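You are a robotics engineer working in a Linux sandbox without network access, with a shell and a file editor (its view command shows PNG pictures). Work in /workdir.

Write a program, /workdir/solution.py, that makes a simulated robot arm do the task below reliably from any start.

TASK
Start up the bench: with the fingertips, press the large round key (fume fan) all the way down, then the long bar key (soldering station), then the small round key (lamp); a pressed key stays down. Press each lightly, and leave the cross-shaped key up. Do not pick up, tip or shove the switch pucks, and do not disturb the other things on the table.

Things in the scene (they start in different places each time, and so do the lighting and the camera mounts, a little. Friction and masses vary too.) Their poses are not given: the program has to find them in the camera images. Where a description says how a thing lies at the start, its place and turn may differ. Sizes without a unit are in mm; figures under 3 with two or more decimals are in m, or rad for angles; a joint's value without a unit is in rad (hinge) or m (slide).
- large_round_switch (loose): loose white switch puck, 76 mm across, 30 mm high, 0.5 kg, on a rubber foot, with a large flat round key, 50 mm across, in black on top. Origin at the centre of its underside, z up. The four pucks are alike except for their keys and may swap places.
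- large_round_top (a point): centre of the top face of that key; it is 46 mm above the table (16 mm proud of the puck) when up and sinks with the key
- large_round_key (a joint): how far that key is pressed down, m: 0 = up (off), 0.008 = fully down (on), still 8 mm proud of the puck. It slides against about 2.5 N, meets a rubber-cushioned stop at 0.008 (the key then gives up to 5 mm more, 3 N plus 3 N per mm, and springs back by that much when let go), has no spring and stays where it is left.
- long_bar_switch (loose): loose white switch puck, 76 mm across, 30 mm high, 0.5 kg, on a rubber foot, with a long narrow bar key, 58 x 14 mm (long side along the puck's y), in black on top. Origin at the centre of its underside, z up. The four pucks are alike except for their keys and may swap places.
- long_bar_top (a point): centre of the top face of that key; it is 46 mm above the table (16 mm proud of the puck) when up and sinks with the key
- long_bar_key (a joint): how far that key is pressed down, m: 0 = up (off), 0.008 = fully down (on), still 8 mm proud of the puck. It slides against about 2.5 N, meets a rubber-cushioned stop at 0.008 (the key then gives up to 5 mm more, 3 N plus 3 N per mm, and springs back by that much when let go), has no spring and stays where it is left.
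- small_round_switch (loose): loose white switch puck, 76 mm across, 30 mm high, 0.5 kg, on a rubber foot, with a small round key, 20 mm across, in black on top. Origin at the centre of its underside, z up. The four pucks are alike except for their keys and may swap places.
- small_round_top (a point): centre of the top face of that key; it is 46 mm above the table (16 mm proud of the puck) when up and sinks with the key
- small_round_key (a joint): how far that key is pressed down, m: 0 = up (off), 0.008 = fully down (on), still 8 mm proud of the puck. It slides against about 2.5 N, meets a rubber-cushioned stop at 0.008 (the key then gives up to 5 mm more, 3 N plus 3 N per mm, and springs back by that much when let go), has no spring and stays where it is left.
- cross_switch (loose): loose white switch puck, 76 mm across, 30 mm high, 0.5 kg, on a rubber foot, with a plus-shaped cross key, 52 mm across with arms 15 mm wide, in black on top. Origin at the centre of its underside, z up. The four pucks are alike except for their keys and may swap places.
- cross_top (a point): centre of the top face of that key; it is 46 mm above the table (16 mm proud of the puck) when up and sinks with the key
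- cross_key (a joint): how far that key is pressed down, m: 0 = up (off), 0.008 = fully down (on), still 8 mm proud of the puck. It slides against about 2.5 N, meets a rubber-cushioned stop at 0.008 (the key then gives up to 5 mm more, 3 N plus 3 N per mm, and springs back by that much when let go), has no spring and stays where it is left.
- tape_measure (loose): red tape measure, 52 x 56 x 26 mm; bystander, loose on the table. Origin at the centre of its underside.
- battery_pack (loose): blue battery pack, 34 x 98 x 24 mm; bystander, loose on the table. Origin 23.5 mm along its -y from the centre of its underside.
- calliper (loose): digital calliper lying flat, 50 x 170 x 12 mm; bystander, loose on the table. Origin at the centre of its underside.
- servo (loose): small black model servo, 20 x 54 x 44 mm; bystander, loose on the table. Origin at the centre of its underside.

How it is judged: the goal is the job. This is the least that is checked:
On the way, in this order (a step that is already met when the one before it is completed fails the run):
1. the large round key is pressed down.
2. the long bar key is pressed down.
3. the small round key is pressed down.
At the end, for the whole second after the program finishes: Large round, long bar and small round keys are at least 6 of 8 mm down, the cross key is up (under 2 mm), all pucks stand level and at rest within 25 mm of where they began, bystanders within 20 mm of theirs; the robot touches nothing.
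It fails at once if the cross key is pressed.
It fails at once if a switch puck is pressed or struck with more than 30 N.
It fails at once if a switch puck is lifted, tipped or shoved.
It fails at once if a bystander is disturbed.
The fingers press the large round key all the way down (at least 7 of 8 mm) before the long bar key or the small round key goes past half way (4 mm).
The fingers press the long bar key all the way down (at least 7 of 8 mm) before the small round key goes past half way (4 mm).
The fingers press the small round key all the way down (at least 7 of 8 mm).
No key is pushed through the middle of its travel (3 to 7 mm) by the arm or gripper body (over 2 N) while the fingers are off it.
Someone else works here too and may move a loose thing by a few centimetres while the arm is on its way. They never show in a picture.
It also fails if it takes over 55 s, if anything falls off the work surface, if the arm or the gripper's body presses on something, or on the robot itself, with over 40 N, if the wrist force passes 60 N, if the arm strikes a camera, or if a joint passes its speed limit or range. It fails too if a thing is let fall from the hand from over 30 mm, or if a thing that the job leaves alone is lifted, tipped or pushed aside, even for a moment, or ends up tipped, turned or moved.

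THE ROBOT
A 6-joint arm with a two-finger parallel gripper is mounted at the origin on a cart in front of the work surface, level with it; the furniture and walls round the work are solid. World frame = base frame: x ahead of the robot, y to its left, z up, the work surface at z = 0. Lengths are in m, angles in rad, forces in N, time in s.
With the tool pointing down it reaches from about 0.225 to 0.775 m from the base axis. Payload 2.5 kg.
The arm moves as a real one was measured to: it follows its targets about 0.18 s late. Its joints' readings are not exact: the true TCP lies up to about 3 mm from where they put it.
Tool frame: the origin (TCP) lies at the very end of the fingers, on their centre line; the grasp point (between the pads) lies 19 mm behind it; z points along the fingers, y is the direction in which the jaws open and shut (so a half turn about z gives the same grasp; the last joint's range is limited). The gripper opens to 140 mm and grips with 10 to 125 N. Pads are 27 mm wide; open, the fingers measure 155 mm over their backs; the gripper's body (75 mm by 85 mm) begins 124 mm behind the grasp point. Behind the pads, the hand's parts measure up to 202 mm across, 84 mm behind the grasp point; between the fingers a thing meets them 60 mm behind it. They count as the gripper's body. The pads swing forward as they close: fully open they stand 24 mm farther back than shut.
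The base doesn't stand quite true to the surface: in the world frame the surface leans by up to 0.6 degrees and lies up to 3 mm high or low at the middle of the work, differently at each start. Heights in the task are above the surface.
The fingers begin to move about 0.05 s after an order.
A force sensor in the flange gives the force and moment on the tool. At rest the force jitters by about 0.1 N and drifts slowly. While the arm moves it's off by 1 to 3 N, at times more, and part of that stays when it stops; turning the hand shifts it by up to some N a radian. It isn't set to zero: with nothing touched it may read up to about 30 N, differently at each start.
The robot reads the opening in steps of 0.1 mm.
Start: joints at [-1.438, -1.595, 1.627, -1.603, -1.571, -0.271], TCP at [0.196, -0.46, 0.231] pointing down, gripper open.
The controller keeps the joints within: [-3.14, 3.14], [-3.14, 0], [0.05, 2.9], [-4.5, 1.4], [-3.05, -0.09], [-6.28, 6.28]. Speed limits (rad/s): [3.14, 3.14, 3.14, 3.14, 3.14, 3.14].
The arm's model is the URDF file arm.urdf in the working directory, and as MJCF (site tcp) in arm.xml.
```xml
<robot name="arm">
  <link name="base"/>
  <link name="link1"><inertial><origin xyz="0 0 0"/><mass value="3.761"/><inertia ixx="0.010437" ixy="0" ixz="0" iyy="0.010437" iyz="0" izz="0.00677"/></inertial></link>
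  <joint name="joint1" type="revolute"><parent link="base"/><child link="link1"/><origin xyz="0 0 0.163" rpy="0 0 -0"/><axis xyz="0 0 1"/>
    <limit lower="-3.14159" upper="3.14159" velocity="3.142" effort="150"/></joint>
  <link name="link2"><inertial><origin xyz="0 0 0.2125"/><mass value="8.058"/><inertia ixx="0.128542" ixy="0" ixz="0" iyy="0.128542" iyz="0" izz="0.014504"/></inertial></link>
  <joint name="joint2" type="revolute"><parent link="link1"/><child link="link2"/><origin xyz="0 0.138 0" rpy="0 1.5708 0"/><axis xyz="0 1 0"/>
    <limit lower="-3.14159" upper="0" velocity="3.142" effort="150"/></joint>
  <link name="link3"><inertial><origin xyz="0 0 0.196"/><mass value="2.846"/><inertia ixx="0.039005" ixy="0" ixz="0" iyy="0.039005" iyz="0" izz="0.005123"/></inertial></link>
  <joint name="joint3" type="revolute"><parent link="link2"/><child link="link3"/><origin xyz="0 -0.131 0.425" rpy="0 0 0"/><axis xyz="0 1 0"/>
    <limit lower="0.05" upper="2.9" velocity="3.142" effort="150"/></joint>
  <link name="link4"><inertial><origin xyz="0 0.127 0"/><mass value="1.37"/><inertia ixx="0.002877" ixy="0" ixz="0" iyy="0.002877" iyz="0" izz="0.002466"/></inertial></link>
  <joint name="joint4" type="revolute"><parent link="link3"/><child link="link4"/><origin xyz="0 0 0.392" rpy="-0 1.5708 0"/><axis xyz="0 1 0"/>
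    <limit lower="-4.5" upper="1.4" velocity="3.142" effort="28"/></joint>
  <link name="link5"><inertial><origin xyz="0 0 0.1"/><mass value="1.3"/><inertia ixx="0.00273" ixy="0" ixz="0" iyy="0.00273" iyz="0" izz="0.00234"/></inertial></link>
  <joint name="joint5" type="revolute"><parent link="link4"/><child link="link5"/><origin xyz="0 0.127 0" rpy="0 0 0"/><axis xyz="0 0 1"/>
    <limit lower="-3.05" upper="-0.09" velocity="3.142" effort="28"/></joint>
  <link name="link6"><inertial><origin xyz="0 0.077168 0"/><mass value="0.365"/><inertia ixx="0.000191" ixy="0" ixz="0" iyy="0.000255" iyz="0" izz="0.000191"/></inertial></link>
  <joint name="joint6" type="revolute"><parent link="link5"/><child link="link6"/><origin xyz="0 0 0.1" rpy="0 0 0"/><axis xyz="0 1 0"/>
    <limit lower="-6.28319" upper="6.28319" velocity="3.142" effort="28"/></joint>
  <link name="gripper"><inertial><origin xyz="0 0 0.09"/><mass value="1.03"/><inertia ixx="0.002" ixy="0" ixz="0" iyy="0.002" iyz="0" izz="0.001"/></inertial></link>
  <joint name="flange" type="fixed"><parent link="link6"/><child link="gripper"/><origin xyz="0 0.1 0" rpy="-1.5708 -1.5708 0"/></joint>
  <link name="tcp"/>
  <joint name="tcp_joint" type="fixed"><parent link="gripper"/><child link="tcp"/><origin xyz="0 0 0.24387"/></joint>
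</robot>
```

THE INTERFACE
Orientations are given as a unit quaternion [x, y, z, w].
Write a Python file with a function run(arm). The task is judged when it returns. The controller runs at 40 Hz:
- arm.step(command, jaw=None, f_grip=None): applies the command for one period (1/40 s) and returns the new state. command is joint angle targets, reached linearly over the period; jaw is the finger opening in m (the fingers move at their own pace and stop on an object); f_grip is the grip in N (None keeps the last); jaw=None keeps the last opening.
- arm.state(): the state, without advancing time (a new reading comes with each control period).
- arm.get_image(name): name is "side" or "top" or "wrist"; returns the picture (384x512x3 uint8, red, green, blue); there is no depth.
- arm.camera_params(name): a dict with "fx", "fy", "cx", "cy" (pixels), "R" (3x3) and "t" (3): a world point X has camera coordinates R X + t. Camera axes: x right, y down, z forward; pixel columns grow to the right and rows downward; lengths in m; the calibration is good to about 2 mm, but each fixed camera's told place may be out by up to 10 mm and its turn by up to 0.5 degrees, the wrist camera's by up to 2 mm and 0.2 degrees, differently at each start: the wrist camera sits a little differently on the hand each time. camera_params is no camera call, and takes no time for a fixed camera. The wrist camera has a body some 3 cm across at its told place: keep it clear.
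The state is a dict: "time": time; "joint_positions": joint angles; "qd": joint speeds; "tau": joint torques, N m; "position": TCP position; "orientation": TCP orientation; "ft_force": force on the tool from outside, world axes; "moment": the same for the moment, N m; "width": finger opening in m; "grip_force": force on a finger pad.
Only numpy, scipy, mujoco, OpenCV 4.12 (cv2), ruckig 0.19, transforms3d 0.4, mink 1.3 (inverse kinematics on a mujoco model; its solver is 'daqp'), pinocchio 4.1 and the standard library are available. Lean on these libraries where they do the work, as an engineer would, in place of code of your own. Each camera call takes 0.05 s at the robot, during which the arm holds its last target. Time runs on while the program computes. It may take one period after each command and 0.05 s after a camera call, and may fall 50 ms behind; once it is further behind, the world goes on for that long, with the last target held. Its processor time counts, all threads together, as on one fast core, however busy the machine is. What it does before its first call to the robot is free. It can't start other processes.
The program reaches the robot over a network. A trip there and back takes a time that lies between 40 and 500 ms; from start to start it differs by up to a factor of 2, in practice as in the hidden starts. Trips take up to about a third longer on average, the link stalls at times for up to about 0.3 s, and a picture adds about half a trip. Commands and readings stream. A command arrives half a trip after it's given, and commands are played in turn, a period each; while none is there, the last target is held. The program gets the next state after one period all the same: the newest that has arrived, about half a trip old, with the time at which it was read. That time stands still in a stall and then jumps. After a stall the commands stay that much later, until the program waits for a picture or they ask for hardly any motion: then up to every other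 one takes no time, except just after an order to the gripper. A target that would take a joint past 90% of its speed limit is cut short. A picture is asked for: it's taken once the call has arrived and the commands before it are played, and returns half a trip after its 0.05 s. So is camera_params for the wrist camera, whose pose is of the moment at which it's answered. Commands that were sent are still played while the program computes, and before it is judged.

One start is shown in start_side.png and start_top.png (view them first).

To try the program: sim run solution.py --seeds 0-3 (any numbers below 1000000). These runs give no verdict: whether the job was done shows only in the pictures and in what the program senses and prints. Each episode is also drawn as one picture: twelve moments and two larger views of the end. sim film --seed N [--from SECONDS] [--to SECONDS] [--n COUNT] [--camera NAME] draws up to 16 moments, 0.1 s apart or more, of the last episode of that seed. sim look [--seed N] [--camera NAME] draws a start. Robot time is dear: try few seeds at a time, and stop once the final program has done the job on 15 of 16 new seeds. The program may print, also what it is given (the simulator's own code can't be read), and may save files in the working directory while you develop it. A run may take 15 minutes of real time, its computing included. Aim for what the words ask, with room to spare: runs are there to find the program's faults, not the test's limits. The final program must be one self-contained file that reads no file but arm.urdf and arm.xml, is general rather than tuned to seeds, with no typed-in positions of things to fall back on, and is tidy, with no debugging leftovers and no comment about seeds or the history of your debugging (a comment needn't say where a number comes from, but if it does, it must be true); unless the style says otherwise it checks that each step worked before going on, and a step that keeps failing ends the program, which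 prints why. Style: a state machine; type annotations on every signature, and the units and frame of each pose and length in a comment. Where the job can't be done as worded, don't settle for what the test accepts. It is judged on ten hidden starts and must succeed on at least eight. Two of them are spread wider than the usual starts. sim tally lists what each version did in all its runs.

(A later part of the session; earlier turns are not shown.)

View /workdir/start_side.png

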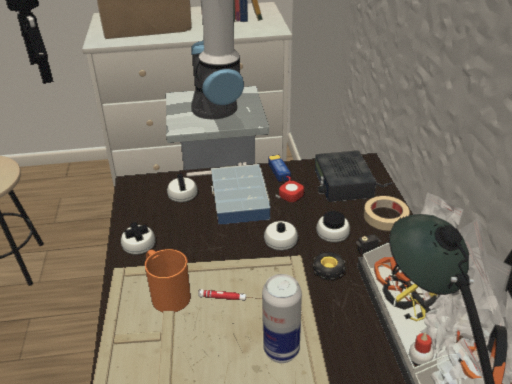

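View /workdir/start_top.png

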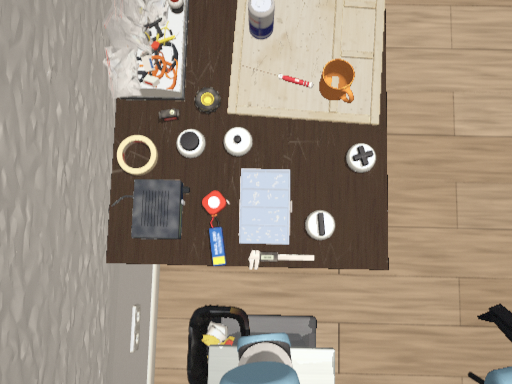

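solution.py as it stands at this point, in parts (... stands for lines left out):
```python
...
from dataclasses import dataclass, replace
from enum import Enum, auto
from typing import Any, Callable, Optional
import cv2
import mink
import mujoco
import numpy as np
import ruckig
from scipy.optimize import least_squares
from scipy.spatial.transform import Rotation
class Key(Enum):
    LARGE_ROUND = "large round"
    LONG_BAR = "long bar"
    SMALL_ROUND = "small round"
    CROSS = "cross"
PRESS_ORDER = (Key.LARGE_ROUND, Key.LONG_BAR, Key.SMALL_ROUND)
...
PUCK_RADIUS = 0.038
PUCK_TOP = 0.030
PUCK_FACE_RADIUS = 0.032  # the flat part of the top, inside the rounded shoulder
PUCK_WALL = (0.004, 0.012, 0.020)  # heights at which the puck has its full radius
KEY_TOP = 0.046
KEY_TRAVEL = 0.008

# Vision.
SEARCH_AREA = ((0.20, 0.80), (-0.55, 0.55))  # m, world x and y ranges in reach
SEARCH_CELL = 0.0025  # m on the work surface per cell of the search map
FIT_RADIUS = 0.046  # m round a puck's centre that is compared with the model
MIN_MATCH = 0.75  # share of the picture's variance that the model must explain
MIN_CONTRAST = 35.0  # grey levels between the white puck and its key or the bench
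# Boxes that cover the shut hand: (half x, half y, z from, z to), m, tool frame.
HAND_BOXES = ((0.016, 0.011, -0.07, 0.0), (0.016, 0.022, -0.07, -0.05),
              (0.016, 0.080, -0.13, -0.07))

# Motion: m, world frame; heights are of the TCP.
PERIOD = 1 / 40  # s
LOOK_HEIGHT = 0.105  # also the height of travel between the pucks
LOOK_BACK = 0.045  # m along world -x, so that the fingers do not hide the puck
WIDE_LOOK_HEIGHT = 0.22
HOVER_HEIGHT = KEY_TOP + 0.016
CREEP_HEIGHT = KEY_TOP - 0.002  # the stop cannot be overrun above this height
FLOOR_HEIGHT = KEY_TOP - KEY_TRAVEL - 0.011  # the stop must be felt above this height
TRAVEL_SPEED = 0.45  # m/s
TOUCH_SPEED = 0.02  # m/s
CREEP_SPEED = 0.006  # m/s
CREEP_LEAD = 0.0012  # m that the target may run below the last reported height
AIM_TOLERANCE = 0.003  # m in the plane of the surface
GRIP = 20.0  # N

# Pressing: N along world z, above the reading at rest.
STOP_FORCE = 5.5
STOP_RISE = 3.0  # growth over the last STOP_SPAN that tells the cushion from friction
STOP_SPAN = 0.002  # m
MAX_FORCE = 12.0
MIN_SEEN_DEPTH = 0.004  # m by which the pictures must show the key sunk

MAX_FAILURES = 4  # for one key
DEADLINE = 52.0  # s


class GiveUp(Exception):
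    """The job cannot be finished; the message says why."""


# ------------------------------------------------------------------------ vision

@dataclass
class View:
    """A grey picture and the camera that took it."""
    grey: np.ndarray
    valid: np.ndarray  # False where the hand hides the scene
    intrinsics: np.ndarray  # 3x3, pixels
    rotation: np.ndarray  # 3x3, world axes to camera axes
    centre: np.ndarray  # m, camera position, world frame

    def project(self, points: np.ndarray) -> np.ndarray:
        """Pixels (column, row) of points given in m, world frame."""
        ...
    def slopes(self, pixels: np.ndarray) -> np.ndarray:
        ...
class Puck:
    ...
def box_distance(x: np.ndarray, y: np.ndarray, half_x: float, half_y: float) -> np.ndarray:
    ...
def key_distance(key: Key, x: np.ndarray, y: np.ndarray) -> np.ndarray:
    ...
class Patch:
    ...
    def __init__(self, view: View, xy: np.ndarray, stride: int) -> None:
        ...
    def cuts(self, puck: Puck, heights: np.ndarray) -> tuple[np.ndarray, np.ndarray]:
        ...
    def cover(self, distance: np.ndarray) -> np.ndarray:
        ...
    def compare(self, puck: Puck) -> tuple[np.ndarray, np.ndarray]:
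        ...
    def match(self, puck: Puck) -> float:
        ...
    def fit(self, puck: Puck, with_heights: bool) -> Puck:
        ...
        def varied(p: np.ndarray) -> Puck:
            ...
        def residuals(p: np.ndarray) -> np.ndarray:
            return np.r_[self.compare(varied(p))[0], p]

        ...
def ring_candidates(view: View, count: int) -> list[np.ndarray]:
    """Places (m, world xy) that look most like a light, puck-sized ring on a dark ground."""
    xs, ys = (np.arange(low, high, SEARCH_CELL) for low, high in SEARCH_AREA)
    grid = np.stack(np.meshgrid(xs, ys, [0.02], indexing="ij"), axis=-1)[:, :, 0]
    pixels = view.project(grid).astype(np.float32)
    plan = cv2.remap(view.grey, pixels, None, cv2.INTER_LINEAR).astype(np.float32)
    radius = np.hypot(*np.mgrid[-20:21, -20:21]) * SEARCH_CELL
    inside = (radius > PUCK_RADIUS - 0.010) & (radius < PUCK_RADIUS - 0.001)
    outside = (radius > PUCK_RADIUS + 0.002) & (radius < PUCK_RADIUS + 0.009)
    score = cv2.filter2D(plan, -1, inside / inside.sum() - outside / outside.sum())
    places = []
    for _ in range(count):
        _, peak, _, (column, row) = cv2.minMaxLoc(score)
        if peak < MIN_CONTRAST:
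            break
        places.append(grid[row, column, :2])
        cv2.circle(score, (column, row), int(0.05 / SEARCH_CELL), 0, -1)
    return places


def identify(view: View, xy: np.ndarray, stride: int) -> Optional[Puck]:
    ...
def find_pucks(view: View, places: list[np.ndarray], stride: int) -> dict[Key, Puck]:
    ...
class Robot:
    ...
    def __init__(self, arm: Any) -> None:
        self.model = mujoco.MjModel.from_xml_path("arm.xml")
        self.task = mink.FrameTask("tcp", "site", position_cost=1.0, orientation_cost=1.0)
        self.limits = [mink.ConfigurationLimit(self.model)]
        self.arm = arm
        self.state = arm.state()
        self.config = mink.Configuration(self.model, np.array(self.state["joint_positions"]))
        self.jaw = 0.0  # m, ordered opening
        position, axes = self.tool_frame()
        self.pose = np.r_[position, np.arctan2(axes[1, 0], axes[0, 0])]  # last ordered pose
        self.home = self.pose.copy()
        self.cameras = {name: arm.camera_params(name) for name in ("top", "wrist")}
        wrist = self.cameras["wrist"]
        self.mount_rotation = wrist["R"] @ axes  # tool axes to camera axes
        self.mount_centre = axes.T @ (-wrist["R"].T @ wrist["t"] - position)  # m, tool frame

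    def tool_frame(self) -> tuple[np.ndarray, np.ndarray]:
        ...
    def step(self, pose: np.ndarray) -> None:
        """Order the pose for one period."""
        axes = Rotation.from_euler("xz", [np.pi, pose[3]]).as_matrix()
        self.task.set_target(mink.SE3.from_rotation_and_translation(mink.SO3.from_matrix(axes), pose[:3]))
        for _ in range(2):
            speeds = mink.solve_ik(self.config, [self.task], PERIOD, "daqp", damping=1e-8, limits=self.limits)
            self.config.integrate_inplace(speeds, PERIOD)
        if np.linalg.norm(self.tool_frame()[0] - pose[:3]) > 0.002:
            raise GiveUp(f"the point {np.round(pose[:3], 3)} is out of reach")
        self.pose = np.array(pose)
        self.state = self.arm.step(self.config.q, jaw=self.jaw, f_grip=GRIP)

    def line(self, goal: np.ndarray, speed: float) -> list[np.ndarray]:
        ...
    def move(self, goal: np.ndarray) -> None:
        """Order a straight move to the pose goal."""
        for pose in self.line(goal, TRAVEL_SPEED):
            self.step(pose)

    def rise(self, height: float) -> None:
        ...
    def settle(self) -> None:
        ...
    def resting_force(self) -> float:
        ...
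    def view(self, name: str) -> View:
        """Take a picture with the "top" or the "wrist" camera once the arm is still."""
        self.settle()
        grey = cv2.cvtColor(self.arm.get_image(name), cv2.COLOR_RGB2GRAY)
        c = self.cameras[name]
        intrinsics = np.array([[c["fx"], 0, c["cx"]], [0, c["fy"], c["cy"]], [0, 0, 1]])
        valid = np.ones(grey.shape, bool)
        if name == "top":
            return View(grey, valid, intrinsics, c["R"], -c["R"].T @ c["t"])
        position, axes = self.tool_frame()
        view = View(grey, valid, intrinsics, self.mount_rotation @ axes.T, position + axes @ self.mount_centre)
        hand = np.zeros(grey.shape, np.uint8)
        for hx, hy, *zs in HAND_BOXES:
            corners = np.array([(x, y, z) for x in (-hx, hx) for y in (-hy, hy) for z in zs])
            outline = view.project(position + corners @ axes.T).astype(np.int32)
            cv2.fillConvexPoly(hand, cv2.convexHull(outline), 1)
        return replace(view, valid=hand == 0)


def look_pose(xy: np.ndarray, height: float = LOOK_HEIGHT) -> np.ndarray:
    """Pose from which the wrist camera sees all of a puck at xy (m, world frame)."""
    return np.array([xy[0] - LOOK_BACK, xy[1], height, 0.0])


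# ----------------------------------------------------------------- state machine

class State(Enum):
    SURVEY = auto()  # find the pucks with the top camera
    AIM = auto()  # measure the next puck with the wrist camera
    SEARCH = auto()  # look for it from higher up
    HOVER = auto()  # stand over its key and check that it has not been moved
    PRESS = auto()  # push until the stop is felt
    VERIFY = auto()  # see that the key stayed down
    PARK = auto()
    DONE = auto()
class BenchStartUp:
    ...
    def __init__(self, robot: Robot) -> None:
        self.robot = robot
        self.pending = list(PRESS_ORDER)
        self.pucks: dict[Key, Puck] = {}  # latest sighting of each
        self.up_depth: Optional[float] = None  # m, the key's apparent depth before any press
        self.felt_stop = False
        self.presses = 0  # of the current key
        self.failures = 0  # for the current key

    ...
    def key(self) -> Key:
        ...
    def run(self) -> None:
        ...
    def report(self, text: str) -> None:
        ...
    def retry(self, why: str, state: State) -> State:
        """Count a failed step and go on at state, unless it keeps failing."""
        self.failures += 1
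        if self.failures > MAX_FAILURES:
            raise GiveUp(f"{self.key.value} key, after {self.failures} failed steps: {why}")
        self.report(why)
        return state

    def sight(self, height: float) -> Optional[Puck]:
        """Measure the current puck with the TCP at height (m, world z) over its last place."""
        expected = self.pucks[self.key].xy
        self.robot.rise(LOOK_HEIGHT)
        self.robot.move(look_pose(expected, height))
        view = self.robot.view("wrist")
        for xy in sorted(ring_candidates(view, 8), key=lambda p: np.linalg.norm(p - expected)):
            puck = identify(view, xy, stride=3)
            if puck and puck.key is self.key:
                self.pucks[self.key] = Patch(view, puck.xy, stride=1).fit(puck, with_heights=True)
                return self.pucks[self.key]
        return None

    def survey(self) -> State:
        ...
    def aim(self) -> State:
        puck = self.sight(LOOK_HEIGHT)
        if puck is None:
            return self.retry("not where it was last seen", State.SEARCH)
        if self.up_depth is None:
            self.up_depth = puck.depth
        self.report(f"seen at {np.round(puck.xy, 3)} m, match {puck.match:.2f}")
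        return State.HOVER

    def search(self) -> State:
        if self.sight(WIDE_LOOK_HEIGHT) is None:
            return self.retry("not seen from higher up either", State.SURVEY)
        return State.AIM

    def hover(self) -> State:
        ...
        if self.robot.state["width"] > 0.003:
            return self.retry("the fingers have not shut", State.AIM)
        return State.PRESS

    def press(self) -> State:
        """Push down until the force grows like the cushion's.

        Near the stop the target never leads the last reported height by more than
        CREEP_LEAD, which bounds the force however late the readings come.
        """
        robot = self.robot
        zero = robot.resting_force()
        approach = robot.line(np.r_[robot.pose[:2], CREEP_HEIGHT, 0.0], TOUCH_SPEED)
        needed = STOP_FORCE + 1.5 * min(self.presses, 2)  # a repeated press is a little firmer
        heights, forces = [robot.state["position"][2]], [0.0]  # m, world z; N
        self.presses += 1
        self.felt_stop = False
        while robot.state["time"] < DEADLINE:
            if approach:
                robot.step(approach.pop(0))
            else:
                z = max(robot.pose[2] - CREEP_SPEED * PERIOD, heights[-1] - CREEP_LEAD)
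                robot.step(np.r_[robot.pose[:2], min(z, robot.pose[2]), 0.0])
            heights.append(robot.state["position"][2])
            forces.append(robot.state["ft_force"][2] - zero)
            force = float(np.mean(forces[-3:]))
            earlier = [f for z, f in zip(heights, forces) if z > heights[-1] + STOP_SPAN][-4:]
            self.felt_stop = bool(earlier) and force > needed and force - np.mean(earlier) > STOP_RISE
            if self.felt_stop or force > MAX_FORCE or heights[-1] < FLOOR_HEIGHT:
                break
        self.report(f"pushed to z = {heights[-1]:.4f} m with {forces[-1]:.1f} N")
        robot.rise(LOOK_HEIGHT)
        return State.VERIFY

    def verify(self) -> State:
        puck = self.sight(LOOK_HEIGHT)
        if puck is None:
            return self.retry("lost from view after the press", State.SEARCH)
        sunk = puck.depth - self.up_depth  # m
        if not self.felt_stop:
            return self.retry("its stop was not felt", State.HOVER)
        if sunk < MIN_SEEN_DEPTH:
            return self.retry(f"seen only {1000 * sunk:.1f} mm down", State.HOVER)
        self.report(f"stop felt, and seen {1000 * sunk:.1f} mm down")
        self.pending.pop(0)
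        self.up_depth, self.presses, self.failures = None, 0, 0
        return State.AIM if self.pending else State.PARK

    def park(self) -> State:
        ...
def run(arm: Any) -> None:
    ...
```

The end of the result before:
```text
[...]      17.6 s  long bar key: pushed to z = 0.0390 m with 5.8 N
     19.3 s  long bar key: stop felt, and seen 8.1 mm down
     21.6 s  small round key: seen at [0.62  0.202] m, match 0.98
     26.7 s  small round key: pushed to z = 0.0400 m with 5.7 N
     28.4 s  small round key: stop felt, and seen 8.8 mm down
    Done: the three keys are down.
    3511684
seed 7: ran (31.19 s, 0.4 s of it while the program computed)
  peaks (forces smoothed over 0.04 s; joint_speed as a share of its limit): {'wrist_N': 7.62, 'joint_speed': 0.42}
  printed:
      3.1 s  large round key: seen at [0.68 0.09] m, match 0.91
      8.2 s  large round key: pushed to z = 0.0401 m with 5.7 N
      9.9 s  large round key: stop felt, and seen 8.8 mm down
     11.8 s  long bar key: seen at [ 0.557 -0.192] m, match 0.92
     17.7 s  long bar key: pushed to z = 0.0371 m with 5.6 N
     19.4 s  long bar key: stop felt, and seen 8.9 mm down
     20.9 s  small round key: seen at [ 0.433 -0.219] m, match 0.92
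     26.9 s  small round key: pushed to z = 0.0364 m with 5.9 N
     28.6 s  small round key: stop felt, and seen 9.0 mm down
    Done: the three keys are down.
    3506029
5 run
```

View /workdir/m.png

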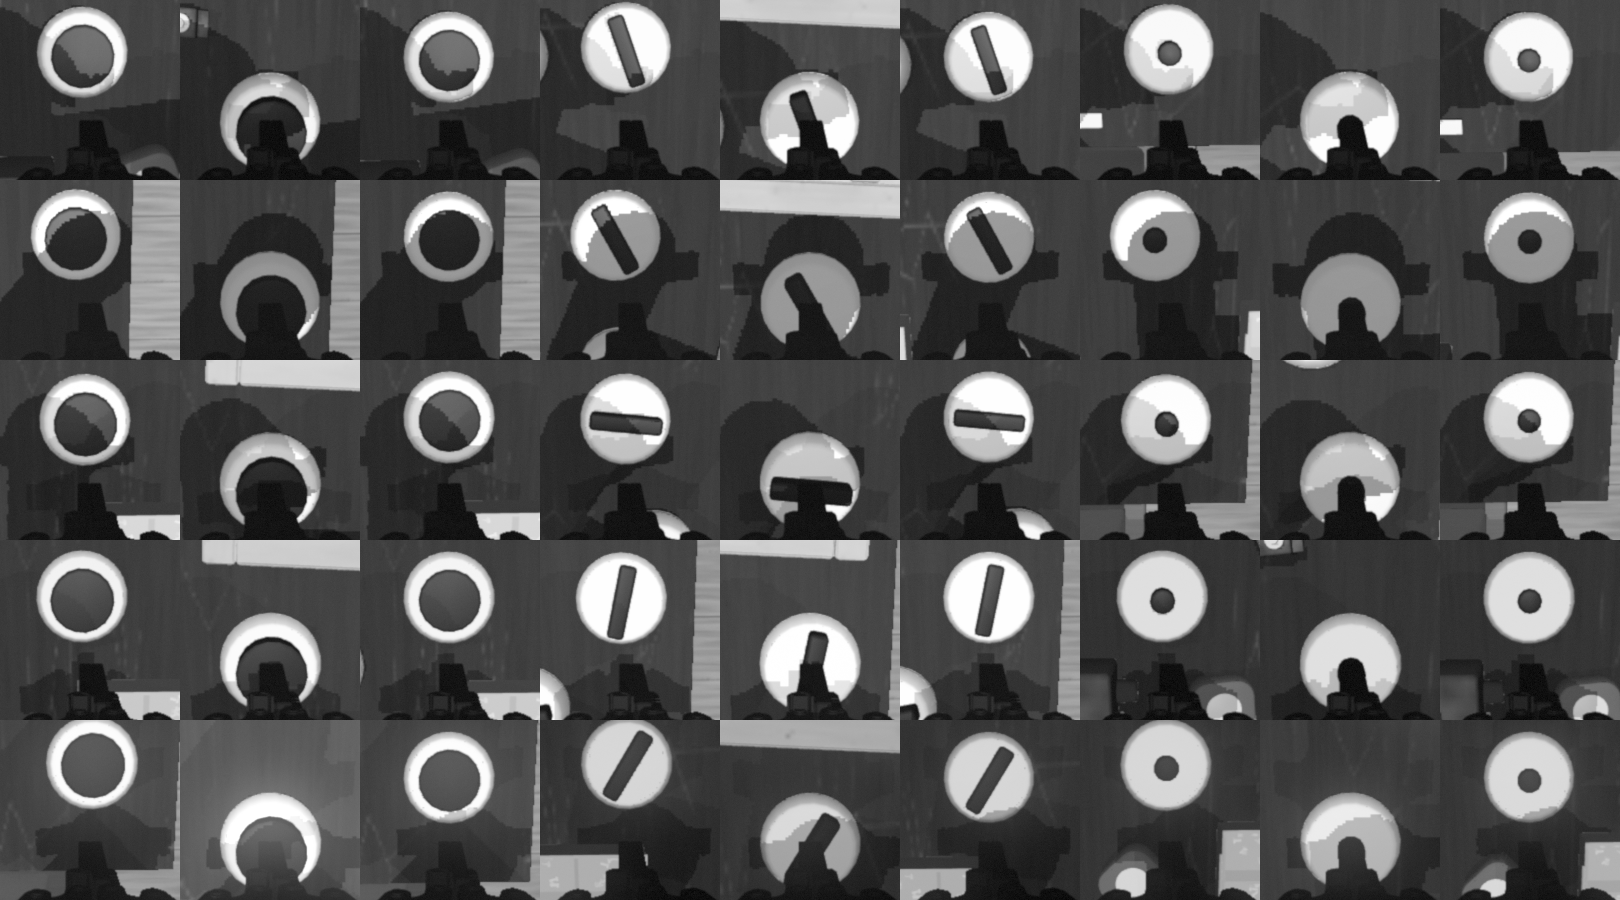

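```bash
cd /workdir; python - <<'E'
s=open('solution.py').read()
def rep(a,b):
    global s
    assert s.count(a)==1,a
    s=s.replace(a,b)
rep("""MIN_MATCH = 0.75 ""","""MIN_MATCH = 0.65 """)
rep("MIN_CONTRAST = 35.0  # grey levels between the white puck and its key or the bench","MIN_CONTRAST = 0.3  # log brightness of the white puck over its key or the bench")
rep('''    """A grey picture and the camera that took it."""
    grey: np.ndarray
''','''    """A picture and the camera that took it."""
    grey: np.ndarray  # log brightness, in which shadows weigh less than black on white
''')
rep("""        grey = cv2.cvtColor(self.arm.get_image(name), cv2.COLOR_RGB2GRAY)
""","""        grey = np.log(cv2.cvtColor(self.arm.get_image(name), cv2.COLOR_RGB2GRAY).astype(np.float32) + 10)
""")
rep("cv2.INTER_LINEAR).astype(np.float32)","cv2.INTER_LINEAR, borderMode=cv2.BORDER_REPLICATE)")
rep("np.r_[self.compare(varied(p))[0], p]","np.r_[self.compare(varied(p))[0], 0.01 * p]  # a weak pull to the start")
rep("CREEP_LEAD = 0.0012","CREEP_LEAD = 0.001")
open('solution.py','w').write(s)
E
cat > off.py <<'E'
import pickle,glob,numpy as np,solution
from solution import *
solution.MIN_MATCH=0
def types(v,p,stride):
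    P=Patch(v,p.xy,stride)
    return ' '.join('%.2f'%max(P.fit(Puck(k,p.xy,np.radians(a)),False).match for a in range(0,180,30)) for k in Key if k is not p.key)
for f in sorted(glob.glob('d/v_*')):
    V=pickle.load(open(f,'rb')); print(f); last=None; junk=0
    for i,(n,pose,d) in enumerate(V):
        if d['grey'].dtype==np.uint8: d['grey']=np.log(d['grey'].astype(np.float32)+10)
        v=View(**d)
        if n=='top':
            ps=[identify(v,xy,1) for xy in ring_candidates(v,10)]
            print('  top',[(p.key.name[:7],round(p.match,2)) for p in ps if p and p.match>0]); top={p.key:p for p in ps if p and p.match>.65}
            print('     others',[types(v,p,1) for p in top.values()])
        elif pose[2]>.1:
            c=ring_candidates(v,8); ps=[identify(v,xy,3) for xy in c]
            j=np.argmin([np.linalg.norm(x-pose[:2]-[LOOK_BACK,0]) for x in c]); p=Patch(v,ps[j].xy,1).fit(ps[j],True); last=p
            print('  ',p.key.name[:7],'rank',j,(p.xy*1e3).round(1),'top off',((p.xy-top[p.key].xy)*1e3).round(),'d %.1f l %.1f m %.2f %.2f'%(p.depth*1e3,p.lift*1e3,ps[j].match,p.match),'others',types(v,p,3),'rest',[round(q.match,2) for k,q in enumerate(ps) if q and k!=j and q.match>0])
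        else:
            r=[]
            for off in [(0,0),(.02,0),(-.02,0),(0,.02),(0,.04),(-.04,0)]:
                q=replace(last,xy=last.xy+off); w=Patch(v,q.xy,2).fit(q,False); r.append('%.2f/%.1f'%(w.match,1e3*np.linalg.norm(w.xy-q.xy)))
            print('      hover',r)
E
OPENBLAS_NUM_THREADS=1 python off.py
```

```text
d/v_3355545.pkl
  top [('SMALL_R', 0.96), ('LONG_BA', 0.92), ('CROSS', 0.89), ('LARGE_R', 0.9)]
     others ['0.00 0.86 0.85', '0.60 0.64 0.70', '0.67 0.62 0.56', '0.51 0.52 0.64']
   LARGE_R rank 0 [663.1 216.3] top off [4. 5.] d 1.6 l -2.3 m 0.81 0.84 others 0.00 0.00 0.59 rest []
      hover ['0.90/1.2', '0.72/18.3', '0.00/4.6', '0.50/17.7', '0.00/29.0', '0.00/5.1']
   LARGE_R rank 0 [663.  216.2] top off [4. 5.] d 10.4 l -1.7 m 0.80 0.83 others 0.00 0.00 0.58 rest []
   LONG_BA rank 0 [ 669.2 -126.8] top off [8. 3.] d 0.7 l -4.8 m 0.90 0.93 others 0.67 0.69 0.74 rest [0.79]
      hover ['0.92/1.2', '0.92/21.2', '0.69/11.5', '0.00/8.4', '0.00/7.1', '0.00/4.4']
   LONG_BA rank 0 [ 669.1 -126.7] top off [8. 3.] d 9.3 l -4.0 m 0.89 0.92 others 0.64 0.66 0.72 rest [0.81]
   SMALL_R rank 0 [ 446.2 -166. ] top off [7. 0.] d 3.7 l -4.7 m 0.93 0.95 others 0.00 0.85 0.85 rest []
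      hover ['0.93/1.1', '0.93/20.8', '0.94/18.3', '0.94/19.8', '0.00/23.4', '0.41/4.1']
   SMALL_R rank 0 [ 446.3 -166. ] top off [7. 0.] d 10.8 l -4.0 m 0.93 0.95 others 0.00 0.87 0.00 rest []
d/v_3475112.pkl
  top [('SMALL_R', 0.96), ('CROSS', 0.93), ('LARGE_R', 0.93), ('LONG_BA', 0.94)]
     others ['0.00 0.86 0.85', '0.76 0.72 0.67', '0.59 0.60 0.69', '0.64 0.68 0.73']
   LARGE_R rank 0 [ 555.  -243.9] top off [ 2. 11.] d 2.4 l -4.6 m 0.77 0.78 others 0.45 0.44 0.54 rest [0.82]
      hover ['0.94/0.8', '0.42/11.2', '0.00/4.6', '0.34/15.9', '0.00/23.3', '0.00/3.7']
   LARGE_R rank 0 [ 554.7 -244. ] top off [ 1. 11.] d 10.8 l -5.5 m 0.84 0.87 others 0.41 0.42 0.54 rest [0.8]
   LONG_BA rank 0 [ 675.7 -108.3] top off [ 2. 12.] d 2.7 l -1.1 m 0.81 0.82 others 0.53 0.61 0.65 rest []
      hover ['0.95/1.1', '0.81/16.3', '0.00/16.2', '0.00/6.3', '0.00/3.8', '0.00/17.9']
   LONG_BA rank 0 [ 675.6 -108.4] top off [ 2. 12.] d 10.4 l -1.5 m 0.82 0.84 others 0.55 0.58 0.65 rest []
   SMALL_R rank 0 [664.  171.2] top off [ 2. 12.] d 0.4 l 0.3 m 0.87 0.86 others 0.67 0.71 0.70 rest []
      hover ['0.94/1.1', '0.00/12.4', '0.00/20.1', '0.89/20.4', '0.00/19.7', '0.63/13.7']
   SMALL_R rank 0 [664.  171.2] top off [ 2. 12.] d 8.6 l 0.3 m 0.87 0.87 others 0.69 0.72 0.70 rest []
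d/v_3506029.pkl
  top [('SMALL_R', 0.96), ('LONG_BA', 0.92), ('CROSS', 0.87), ('LARGE_R', 0.91)]
     others ['0.00 0.86 0.85', '0.64 0.67 0.73', '0.66 0.61 0.55', '0.57 0.58 0.67']
   LARGE_R rank 0 [680.6  90.1] top off [-2.  3.] d 1.8 l 0.6 m 0.84 0.85 others 0.53 0.53 0.60 rest [0.81]
      hover ['0.93/1.2', '0.00/1.1', '0.00/2.0', '0.32/15.9', '0.00/8.5', '0.00/1.7']
   LARGE_R rank 0 [680.5  90. ] top off [-2.  3.] d 10.3 l 0.7 m 0.84 0.85 others 0.53 0.54 0.61 rest [0.81]
   LONG_BA rank 0 [ 557.  -191.9] top off [-2.  3.] d 3.1 l -1.1 m 0.88 0.91 others 0.59 0.64 0.69 rest []
      hover ['0.95/0.7', '0.00/0.7', '0.00/1.0', '0.97/20.4', '0.00/14.7', '0.12/3.1']
   LONG_BA rank 0 [ 557.  -191.8] top off [-2.  3.] d 11.6 l -1.0 m 0.88 0.91 others 0.64 0.67 0.73 rest []
   SMALL_R rank 0 [ 433.3 -219.1] top off [-2.  3.] d 1.9 l -1.3 m 0.92 0.93 others 0.77 0.80 0.79 rest []
      hover ['0.94/0.7', '0.00/13.7', '0.93/19.1', '0.00/17.6', '0.00/14.2', '0.65/16.0']
   SMALL_R rank 0 [ 433.3 -219. ] top off [-2.  3.] d 10.5 l -1.4 m 0.92 0.93 others 0.00 0.83 0.82 rest []
d/v_3511684.pkl
  top [('SMALL_R', 0.97), ('CROSS', 0.94), ('LARGE_R', 0.94), ('LONG_BA', 0.95)]
     others ['0.00 0.84 0.83', '0.70 0.64 0.59', '0.00 0.54 0.65', '0.60 0.65 0.69']
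   LARGE_R rank 0 [680.3  86.8] top off [1. 6.] d 3.6 l 0.7 m 0.94 0.96 others 0.00 0.58 0.66 rest [0.9]
      hover ['0.93/1.0', '0.74/17.2', '0.00/2.8', '0.40/16.4', '0.00/28.8', '0.00/6.3']
   LARGE_R rank 0 [680.2  86.7] top off [1. 6.] d 11.5 l 0.7 m 0.93 0.96 others 0.56 0.57 0.66 rest [0.89]
   LONG_BA rank 0 [ 657.8 -228.7] top off [-0.  6.] d 3.8 l 1.2 m 0.96 0.97 others 0.62 0.67 0.72 rest []
      hover ['0.95/0.7', '0.87/16.9', '0.95/18.9', '0.00/7.8', '0.22/14.4', '0.00/17.5']
   LONG_BA rank 0 [ 657.8 -228.6] top off [-0.  7.] d 12.1 l 1.1 m 0.94 0.97 others 0.64 0.69 0.74 rest []
   SMALL_R rank 0 [620.3 202.3] top off [1. 6.] d 3.5 l 2.3 m 0.97 0.98 others 0.00 0.83 0.83 rest [0.76]
      hover ['0.98/0.8', '0.00/14.3', '0.00/20.3', '0.00/17.5', '0.08/16.4', '0.67/14.2']
   SMALL_R rank 0 [620.3 202.2] top off [1. 6.] d 12.1 l 2.5 m 0.97 0.98 others 0.00 0.85 0.84 rest [0.75]
d/v_3675388.pkl
  top [('SMALL_R', 0.96), ('LARGE_R', 0.94), ('CROSS', 0.9), ('LONG_BA', 0.94)]
     others ['0.00 0.83 0.82', '0.51 0.53 0.65', '0.64 0.58 0.53', '0.59 0.65 0.70']
   LARGE_R rank 0 [ 453.2 -217.7] top off [12. -2.] d 5.2 l -0.0 m 0.96 0.98 others 0.00 0.56 0.65 rest []
      hover ['0.94/0.9', '0.71/16.2', '0.00/4.7', '0.53/17.7', '0.00/22.2', '0.00/0.4']
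   LARGE_R rank 0 [ 453.  -217.9] top off [12. -3.] d 11.9 l -0.4 m 0.92 0.96 others 0.54 0.55 0.64 rest []
   LONG_BA rank 1 [677.1 -18.6] top off [12.  2.] d 5.5 l -1.3 m 0.96 0.98 others 0.64 0.68 0.74 rest [0.89, 0.89]
      hover ['0.93/0.8', '0.82/15.9', '0.00/19.4', '0.00/16.4', '0.00/18.7', '0.00/12.3']
   LONG_BA rank 1 [677.2 -18.8] top off [12.  2.] d 11.7 l -1.2 m 0.94 0.97 others 0.65 0.70 0.75 rest [0.9, 0.88]
   SMALL_R rank 0 [654.7 138.7] top off [10.  2.] d 6.4 l -1.5 m 0.98 0.98 others 0.00 0.86 0.86 rest [0.78]
      hover ['0.94/0.6', '0.00/14.3', '0.94/19.5', '0.00/17.6', '0.00/17.9', '0.67/12.4']
   SMALL_R rank 0 [654.9 138.6] top off [11.  2.] d 11.6 l -1.2 m 0.97 0.98 others 0.00 0.88 0.00 rest [0.77]
```

```bash
cd /workdir; cat > off2.py <<'E'
import pickle,glob,numpy as np,solution
from solution import *
solution.MIN_MATCH=0
for name,fn,mc in [('log',lambda g:np.log(g+10),.3),('sqrt',np.sqrt,1.5),('lin',lambda g:g,30)]:
  solution.MIN_CONTRAST=mc; M=[];D=[];J=[0];T=[]
  for f in sorted(glob.glob('d/v_*')):
    ds=[]
    for n,pose,d in pickle.load(open(f,'rb')):
        d['grey']=fn(d['grey'].astype(np.float32)); v=View(**d)
        if n=='top':
            m=sorted([p.match for p in [identify(v,xy,1) for xy in ring_candidates(v,10)] if p]); T.append(m[-4]); J+=m[:-4]
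        elif pose[2]>.1:
            xy=min(ring_candidates(v,8),key=lambda x:np.linalg.norm(x-pose[:2]-[LOOK_BACK,0])); p=identify(v,xy,3); M.append(p.match)
            ds.append(Patch(v,p.xy,1).fit(p,True).depth)
    D+=list(np.diff(ds)[::2]*1e3)
  print(name,np.sort(M)[:6].round(2),min(T),max(J),np.sort(D).round(1))
E
OPENBLAS_NUM_THREADS=1 python off2.py
```

```text
log [0.77 0.8  0.81 0.81 0.82 0.84] 0.8738435649280499 0 [5.3 6.2 6.7 7.  7.7 7.9 8.2 8.3 8.4 8.5 8.5 8.5 8.6 8.7 8.8]
sqrt [0.8  0.8  0.81 0.84 0.85 0.85] 0.8996916875662583 0.2425599324735488 [5.4 6.4 6.8 7.2 7.5 7.8 8.1 8.2 8.6 8.6 8.7 8.7 8.7 8.7 9.1]
lin [0.76 0.77 0.78 0.8  0.81 0.85] 0.9172028602437955 0.23961200892600154 [5.5 6.6 6.8 7.  7.3 7.3 7.9 8.1 8.8 8.8 8.8 8.9 9.  9.5 9.6]
```

```bash
cd /workdir; python - <<'E'
s=open('solution.py').read()
def rep(a,b):
    global s
    assert s.count(a)==1,a
    s=s.replace(a,b)
rep("MIN_MATCH = 0.65 ","MIN_MATCH = 0.6 ")
rep("AIM_TOLERANCE = 0.003","AIM_TOLERANCE = 0.004")
rep("MIN_SEEN_DEPTH = 0.004  # m by which the pictures must show the key sunk","MIN_SEEN_DEPTH = 0.003  # m; pictures only give a key's depth roughly, the stop gives it exactly")
rep("""        self.up_depth: Optional[float] = None  # m, the key's apparent depth before any press
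""","""        self.aim_pose = robot.pose  # where the key was last measured from, see Robot
        self.up_depth = 0.0  # m, the key's apparent depth before any press
""")
rep('''    def sight(self, height: float) -> Optional[Puck]:
        """Measure the current puck with the TCP at height (m, world z) over its last place."""''','''    def sight(self, pose: np.ndarray) -> Optional[Puck]:
        """Measure the current puck from pose (x, y, z in m and yaw in rad, world frame)."""''')
rep("self.robot.move(look_pose(expected, height))","self.robot.move(pose)")
rep("""        puck = self.sight(LOOK_HEIGHT)
        if puck is None:
            return self.retry("not where""","""        self.aim_pose = look_pose(self.pucks[self.key].xy, LOOK_HEIGHT)
        puck = self.sight(self.aim_pose)
        if puck is None:
            return self.retry("not where""")
rep("if self.up_depth is None:","if self.presses == 0:")
rep("self.sight(WIDE_LOOK_HEIGHT)","self.sight(look_pose(self.pucks[self.key].xy, WIDE_LOOK_HEIGHT))")
rep("puck = self.sight(LOOK_HEIGHT)","puck = self.sight(self.aim_pose)  # the same view and shadows as before the press")
rep("self.up_depth, self.presses, self.failures = None, 0, 0","self.presses = self.failures = 0")
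rep('''height: float = LOOK_HEIGHT) -> np.ndarray:
    """Pose from which the wrist camera sees all of a puck at xy (m, world frame)."""''','''height: float) -> np.ndarray:
    """Pose at height from which the wrist camera sees all of a puck at xy (m, world frame)."""''')
rep("Robot).","Robot).") if False else None
rep("# where the key was last measured from, see Robot","# m and rad, world frame: where the key was measured from")
rep('''        """Order a straight move to the pose goal."""''','''        """Order a straight move to the pose goal (m and rad, world frame)."""''')
rep('''        """Order the pose for one period."""''','''        """Order the pose (m and rad, world frame) for one period."""''')
rep("  # last ordered pose","  # last ordered")
open('solution.py','w').write(s)
E
cat > tail_fault.py <<'E'

_s=BenchStartUp.survey; _a=BenchStartUp.aim; _done=set()
def _survey(self):
    r=_s(self)
    if 's' not in _done:
        _done.add('s')
        for k,o in zip(PRESS_ORDER,[(0.06,0),(0,0.05),(-0.04,-0.03)]): self.pucks[k]=replace(self.pucks[k],xy=self.pucks[k].xy+o)
    return r
def _aim(self):
    r=_a(self)
    if r is State.HOVER and self.key not in _done and self.key is not Key.LARGE_ROUND:
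        _done.add(self.key); p=self.pucks[self.key]; self.pucks[self.key]=replace(p,xy=p.xy+(0.02,0.02))
    return r
BenchStartUp.survey=_survey; BenchStartUp.aim=_aim
E
cat > tail_lag.py <<'E'

class Lag:
    def __init__(s,a): s.a=a; s.h=[]
    def __getattr__(s,n): return getattr(s.a,n)
    def step(s,*a,**k):
        s.last=(np.array(a[0]),); s.h.append(s.a.step(*a,**k)); return s.h[max(0,len(s.h)-13)]
    def get_image(s,n):
        im=s.a.get_image(n)
        for _ in range(18): s.step(*s.last)
        return im
_run=run
def run(arm): _run(Lag(arm))
E
cat solution.py tail_fault.py > fault.py; cat solution.py tail_lag.py > lag.py; sim run fault.py --seeds 8-9| grep -v drawn;  sim run lag.py --seeds 3| grep -v drawn
```

```text
seed 8: ran (42.6 s, 0.22 s of it while the program computed)
  peaks (forces smoothed over 0.04 s; joint_speed as a share of its limit): {'wrist_N': 7.03, 'joint_speed': 0.41}
  printed:
      2.9 s  large round key: seen at [ 0.677 -0.003] m, match 0.84
      9.7 s  large round key: pushed to z = 0.0372 m with 5.9 N
     11.2 s  large round key: stop felt, and seen 5.8 mm down
     13.0 s  long bar key: seen at [ 0.663 -0.223] m, match 0.92
     14.8 s  long bar key: no longer under the fingertips
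     16.7 s  long bar key: seen at [ 0.662 -0.223] m, match 0.93
     23.7 s  long bar key: pushed to z = 0.0375 m with 6.1 N
     25.3 s  long bar key: stop felt, and seen 9.0 mm down
     27.6 s  small round key: seen at [0.639 0.227] m, match 0.98
     29.6 s  small round key: no longer under the fingertips
     31.5 s  small round key: seen at [0.639 0.227] m, match 0.94
     38.3 s  small round key: pushed to z = 0.0370 m with 6.0 N
     40.0 s  small round key: stop felt, and seen 7.7 mm down
    Done: the three keys are down.
seed 9: ran (44.21 s, 0.27 s of it while the program computed)
  peaks (forces smoothed over 0.04 s; joint_speed as a share of its limit): {'wrist_N': 7.03, 'joint_speed': 0.31}
  printed:
      2.7 s  large round key: not where it was last seen
      5.8 s  large round key: seen at [ 0.464 -0.149] m, match 0.97
     11.6 s  large round key: pushed to z = 0.0384 m with 5.5 N
     13.4 s  large round key: stop felt, and seen 8.5 mm down
     15.0 s  long bar key: seen at [ 0.623 -0.209] m, match 0.97
     16.8 s  long bar key: no longer under the fingertips
     18.7 s  long bar key: seen at [ 0.623 -0.209] m, match 0.97
     25.1 s  long bar key: pushed to z = 0.0376 m with 5.8 N
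     26.9 s  long bar key: stop felt, and seen 7.4 mm down
     29.1 s  small round key: seen at [0.642 0.239] m, match 0.98
     31.0 s  small round key: no longer under the fingertips
     32.8 s  small round key: seen at [0.642 0.239] m, match 0.98
     40.0 s  small round key: pushed to z = 0.0359 m with 5.7 N
     41.6 s  small round key: stop felt, and seen 8.4 mm down
    Done: the three keys are down.
2 run
seed 3: ran (54.44 s, 0.57 s of it while the program computed)
  peaks (forces smoothed over 0.04 s; joint_speed as a share of its limit): {'wrist_N': 6.94, 'joint_speed': 0.25}
  printed:
      3.1 s  large round key: seen at [ 0.555 -0.244] m, match 0.78
     16.2 s  large round key: pushed to z = 0.0345 m with 5.6 N
     18.2 s  large round key: stop felt, and seen 8.7 mm down
     20.4 s  long bar key: seen at [ 0.676 -0.108] m, match 0.82
     32.6 s  long bar key: pushed to z = 0.0362 m with 5.8 N
     34.5 s  long bar key: stop felt, and seen 8.5 mm down
     37.0 s  small round key: seen at [0.664 0.171] m, match 0.86
     48.9 s  small round key: pushed to z = 0.0368 m with 5.6 N
     50.9 s  small round key: stop felt, and seen 8.4 mm down
    Done: the three keys are down.
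1 run
```

```bash
cd /workdir; python - <<'E'
s=open('solution.py').read()
def rep(a,b):
    global s
    assert s.count(a)==1,a
    s=s.replace(a,b)
rep("CREEP_SPEED = 0.006","CREEP_SPEED = 0.008")
rep("below the last reported height\n","below the last reported height\nSLIDE_LEAD = 0.002  # m, the same while the key slides and only its cushion lies ahead\n")
rep("STOP_FORCE = 5.5\n","SLIDE_FORCES = (0.8, 4.0)  # range in which the key is taken to be sliding\nSTOP_FORCE = 5.5\n")
rep("""                z = max(robot.pose[2] - CREEP_SPEED * PERIOD, heights[-1] - CREEP_LEAD)
""","""                lead = SLIDE_LEAD if SLIDE_FORCES[0] < force < SLIDE_FORCES[1] else CREEP_LEAD
                z = max(robot.pose[2] - CREEP_SPEED * PERIOD, heights[-1] - lead)
""")
rep("""[0.0]  # m, world z; N
""","""[0.0]  # m, world z; N
        force = 0.0  # N, smoothed
""")
rep("""by more than
        CREEP_LEAD, which""","""by more than
        a short way, which""")
rep("  # m; pictures only give a key's depth roughly, the stop gives it exactly","  # m; a rough cross-check, as the felt stop is what shows full travel")
rep("the stop cannot be overrun above this height","the cushion cannot bottom out above this height")
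open('solution.py','w').write(s)
E
cat solution.py tail_lag.py > lag.py; sim run lag.py --seeds 3| grep -v drawn; sim run solution.py --seeds 100-107 | grep -v -e drawn -e printed
```

```text
seed 3: ran (42.22 s, 0.57 s of it while the program computed)
  peaks (forces smoothed over 0.04 s; joint_speed as a share of its limit): {'wrist_N': 8.38, 'joint_speed': 0.25}
  printed:
      3.1 s  large round key: seen at [ 0.555 -0.244] m, match 0.78
     12.1 s  large round key: pushed to z = 0.0344 m with 5.7 N
     14.1 s  large round key: stop felt, and seen 8.6 mm down
     16.4 s  long bar key: seen at [ 0.676 -0.108] m, match 0.82
     24.4 s  long bar key: pushed to z = 0.0363 m with 5.6 N
     26.4 s  long bar key: stop felt, and seen 8.5 mm down
     28.9 s  small round key: seen at [0.664 0.171] m, match 0.86
     36.7 s  small round key: pushed to z = 0.0369 m with 5.9 N
     38.6 s  small round key: stop felt, and seen 8.5 mm down
    Done: the three keys are down.
1 run
seed 100: ran (29.66 s, 0.07 s of it while the program computed)
  peaks (forces smoothed over 0.04 s; joint_speed as a share of its limit): {'wrist_N': 8.54, 'joint_speed': 0.41}
      3.0 s  large round key: seen at [0.656 0.186] m, match 0.94
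      8.2 s  large round key: pushed to z = 0.0364 m with 6.1 N
      9.9 s  large round key: stop felt, and seen 8.9 mm down
     11.9 s  long bar key: seen at [ 0.604 -0.105] m, match 0.97
     17.0 s  long bar key: pushed to z = 0.0367 m with 7.1 N
     18.8 s  long bar key: stop felt, and seen 8.9 mm down
     20.3 s  small round key: seen at [ 0.495 -0.193] m, match 0.98
     25.2 s  small round key: pushed to z = 0.0375 m with 5.9 N
     27.0 s  small round key: stop felt, and seen 10.5 mm down
    Done: the three keys are down.
seed 101: ran (29.33 s, 0.33 s of it while the program computed)
  peaks (forces smoothed over 0.04 s; joint_speed as a share of its limit): {'wrist_N': 7.65, 'joint_speed': 0.41}
      3.1 s  large round key: seen at [0.666 0.181] m, match 0.94
      8.3 s  large round key: pushed to z = 0.0363 m with 5.9 N
     10.3 s  large round key: stop felt, and seen 9.1 mm down
     12.2 s  long bar key: seen at [ 0.677 -0.116] m, match 0.95
     17.0 s  long bar key: pushed to z = 0.0375 m with 6.5 N
     18.7 s  long bar key: stop felt, and seen 9.0 mm down
     20.2 s  small round key: seen at [ 0.63  -0.231] m, match 0.96
     25.0 s  small round key: pushed to z = 0.0376 m with 6.0 N
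     26.7 s  small round key: stop felt, and seen 8.4 mm down
    Done: the three keys are down.
seed 102: ran (28.39 s, 0.2 s of it while the program computed)
  peaks (forces smoothed over 0.04 s; joint_speed as a share of its limit): {'wrist_N': 8.57, 'joint_speed': 0.29}
      2.4 s  large round key: seen at [ 0.608 -0.229] m, match 0.94
      7.9 s  large round key: pushed to z = 0.0345 m with 6.3 N
      9.5 s  large round key: stop felt, and seen 8.9 mm down
     10.9 s  long bar key: seen at [ 0.608 -0.109] m, match 0.96
     16.0 s  long bar key: pushed to z = 0.0351 m with 6.1 N
     17.6 s  long bar key: stop felt, and seen 9.4 mm down
     19.1 s  small round key: seen at [ 0.452 -0.204] m, match 0.98
     24.2 s  small round key: pushed to z = 0.0342 m with 6.7 N
     25.9 s  small round key: stop felt, and seen 9.4 mm down
    Done: the three keys are down.
seed 103: ran (29.83 s, 0.3 s of it while the program computed)
  peaks (forces smoothed over 0.04 s; joint_speed as a share of its limit): {'wrist_N': 8.48, 'joint_speed': 0.26}
      2.8 s  large round key: seen at [ 0.46 -0.2 ] m, match 0.93
      8.4 s  large round key: pushed to z = 0.0346 m with 6.1 N
     10.2 s  large round key: stop felt, and seen 8.0 mm down
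     11.7 s  long bar key: seen at [ 0.59  -0.187] m, match 0.95
     16.9 s  long bar key: pushed to z = 0.0352 m with 6.1 N
     18.7 s  long bar key: stop felt, and seen 8.1 mm down
     20.4 s  small round key: seen at [0.671 0.002] m, match 0.93
     25.5 s  small round key: pushed to z = 0.0360 m with 5.8 N
     27.2 s  small round key: stop felt, and seen 8.5 mm down
    Done: the three keys are down.
seed 104: ran (30.05 s, 0.28 s of it while the program computed)
  peaks (forces smoothed over 0.04 s; joint_speed as a share of its limit): {'wrist_N': 8.91, 'joint_speed': 0.33}
      2.7 s  large round key: seen at [ 0.566 -0.125] m, match 0.97
      7.9 s  large round key: pushed to z = 0.0361 m with 6.0 N
      9.7 s  large round key: stop felt, and seen 8.5 mm down
     11.6 s  long bar key: seen at [0.62 0.17] m, match 0.98
     16.6 s  long bar key: pushed to z = 0.0376 m with 6.2 N
     18.5 s  long bar key: stop felt, and seen 9.9 mm down
     20.2 s  small round key: seen at [ 0.673 -0.029] m, match 0.98
     25.6 s  small round key: pushed to z = 0.0363 m with 5.8 N
     27.4 s  small round key: stop felt, and seen 8.5 mm down
    Done: the three keys are down.
seed 105: ran (27.39 s, 0.52 s of it while the program computed)
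  peaks (forces smoothed over 0.04 s; joint_speed as a share of its limit): {'wrist_N': 8.26, 'joint_speed': 0.41}
      3.3 s  large round key: seen at [0.684 0.186] m, match 0.86
      7.6 s  large round key: pushed to z = 0.0399 m with 5.8 N
      9.2 s  large round key: stop felt, and seen 8.3 mm down
     11.4 s  long bar key: seen at [ 0.507 -0.2  ] m, match 0.90
     15.6 s  long bar key: pushed to z = 0.0408 m with 5.9 N
     17.3 s  long bar key: stop felt, and seen 7.6 mm down
     18.8 s  small round key: seen at [ 0.598 -0.107] m, match 0.93
     23.2 s  small round key: pushed to z = 0.0405 m with 6.0 N
     24.9 s  small round key: stop felt, and seen 7.7 mm down
    Done: the three keys are down.
seed 106: ran (28.62 s, 0.25 s of it while the program computed)
  peaks (forces smoothed over 0.04 s; joint_speed as a share of its limit): {'wrist_N': 7.94, 'joint_speed': 0.35}
      2.7 s  large round key: seen at [ 0.674 -0.149] m, match 0.97
      7.8 s  large round key: pushed to z = 0.0372 m with 5.7 N
      9.5 s  large round key: stop felt, and seen 8.4 mm down
     11.6 s  long bar key: seen at [0.616 0.186] m, match 0.93
     16.2 s  long bar key: pushed to z = 0.0387 m with 5.9 N
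     18.0 s  long bar key: stop felt, and seen 7.6 mm down
     19.6 s  small round key: seen at [0.673 0.006] m, match 0.94
     24.3 s  small round key: pushed to z = 0.0381 m with 6.1 N
     26.1 s  small round key: stop felt, and seen 8.6 mm down
    Done: the three keys are down.
seed 107: ran (28.93 s, 0.24 s of it while the program computed)
  peaks (forces smoothed over 0.04 s; joint_speed as a share of its limit): {'wrist_N': 8.86, 'joint_speed': 0.41}
      2.9 s  large round key: seen at [0.674 0.162] m, match 0.97
      8.0 s  large round key: pushed to z = 0.0368 m with 6.1 N
      9.7 s  large round key: stop felt, and seen 8.5 mm down
     11.7 s  long bar key: seen at [ 0.472 -0.191] m, match 0.97
     16.3 s  long bar key: pushed to z = 0.0381 m with 6.0 N
     18.0 s  long bar key: stop felt, and seen 8.9 mm down
     19.8 s  small round key: seen at [ 0.648 -0.179] m, match 0.98
     24.6 s  small round key: pushed to z = 0.0376 m with 5.8 N
     26.4 s  small round key: stop felt, and seen 8.1 mm down
    Done: the three keys are down.
8 run
```

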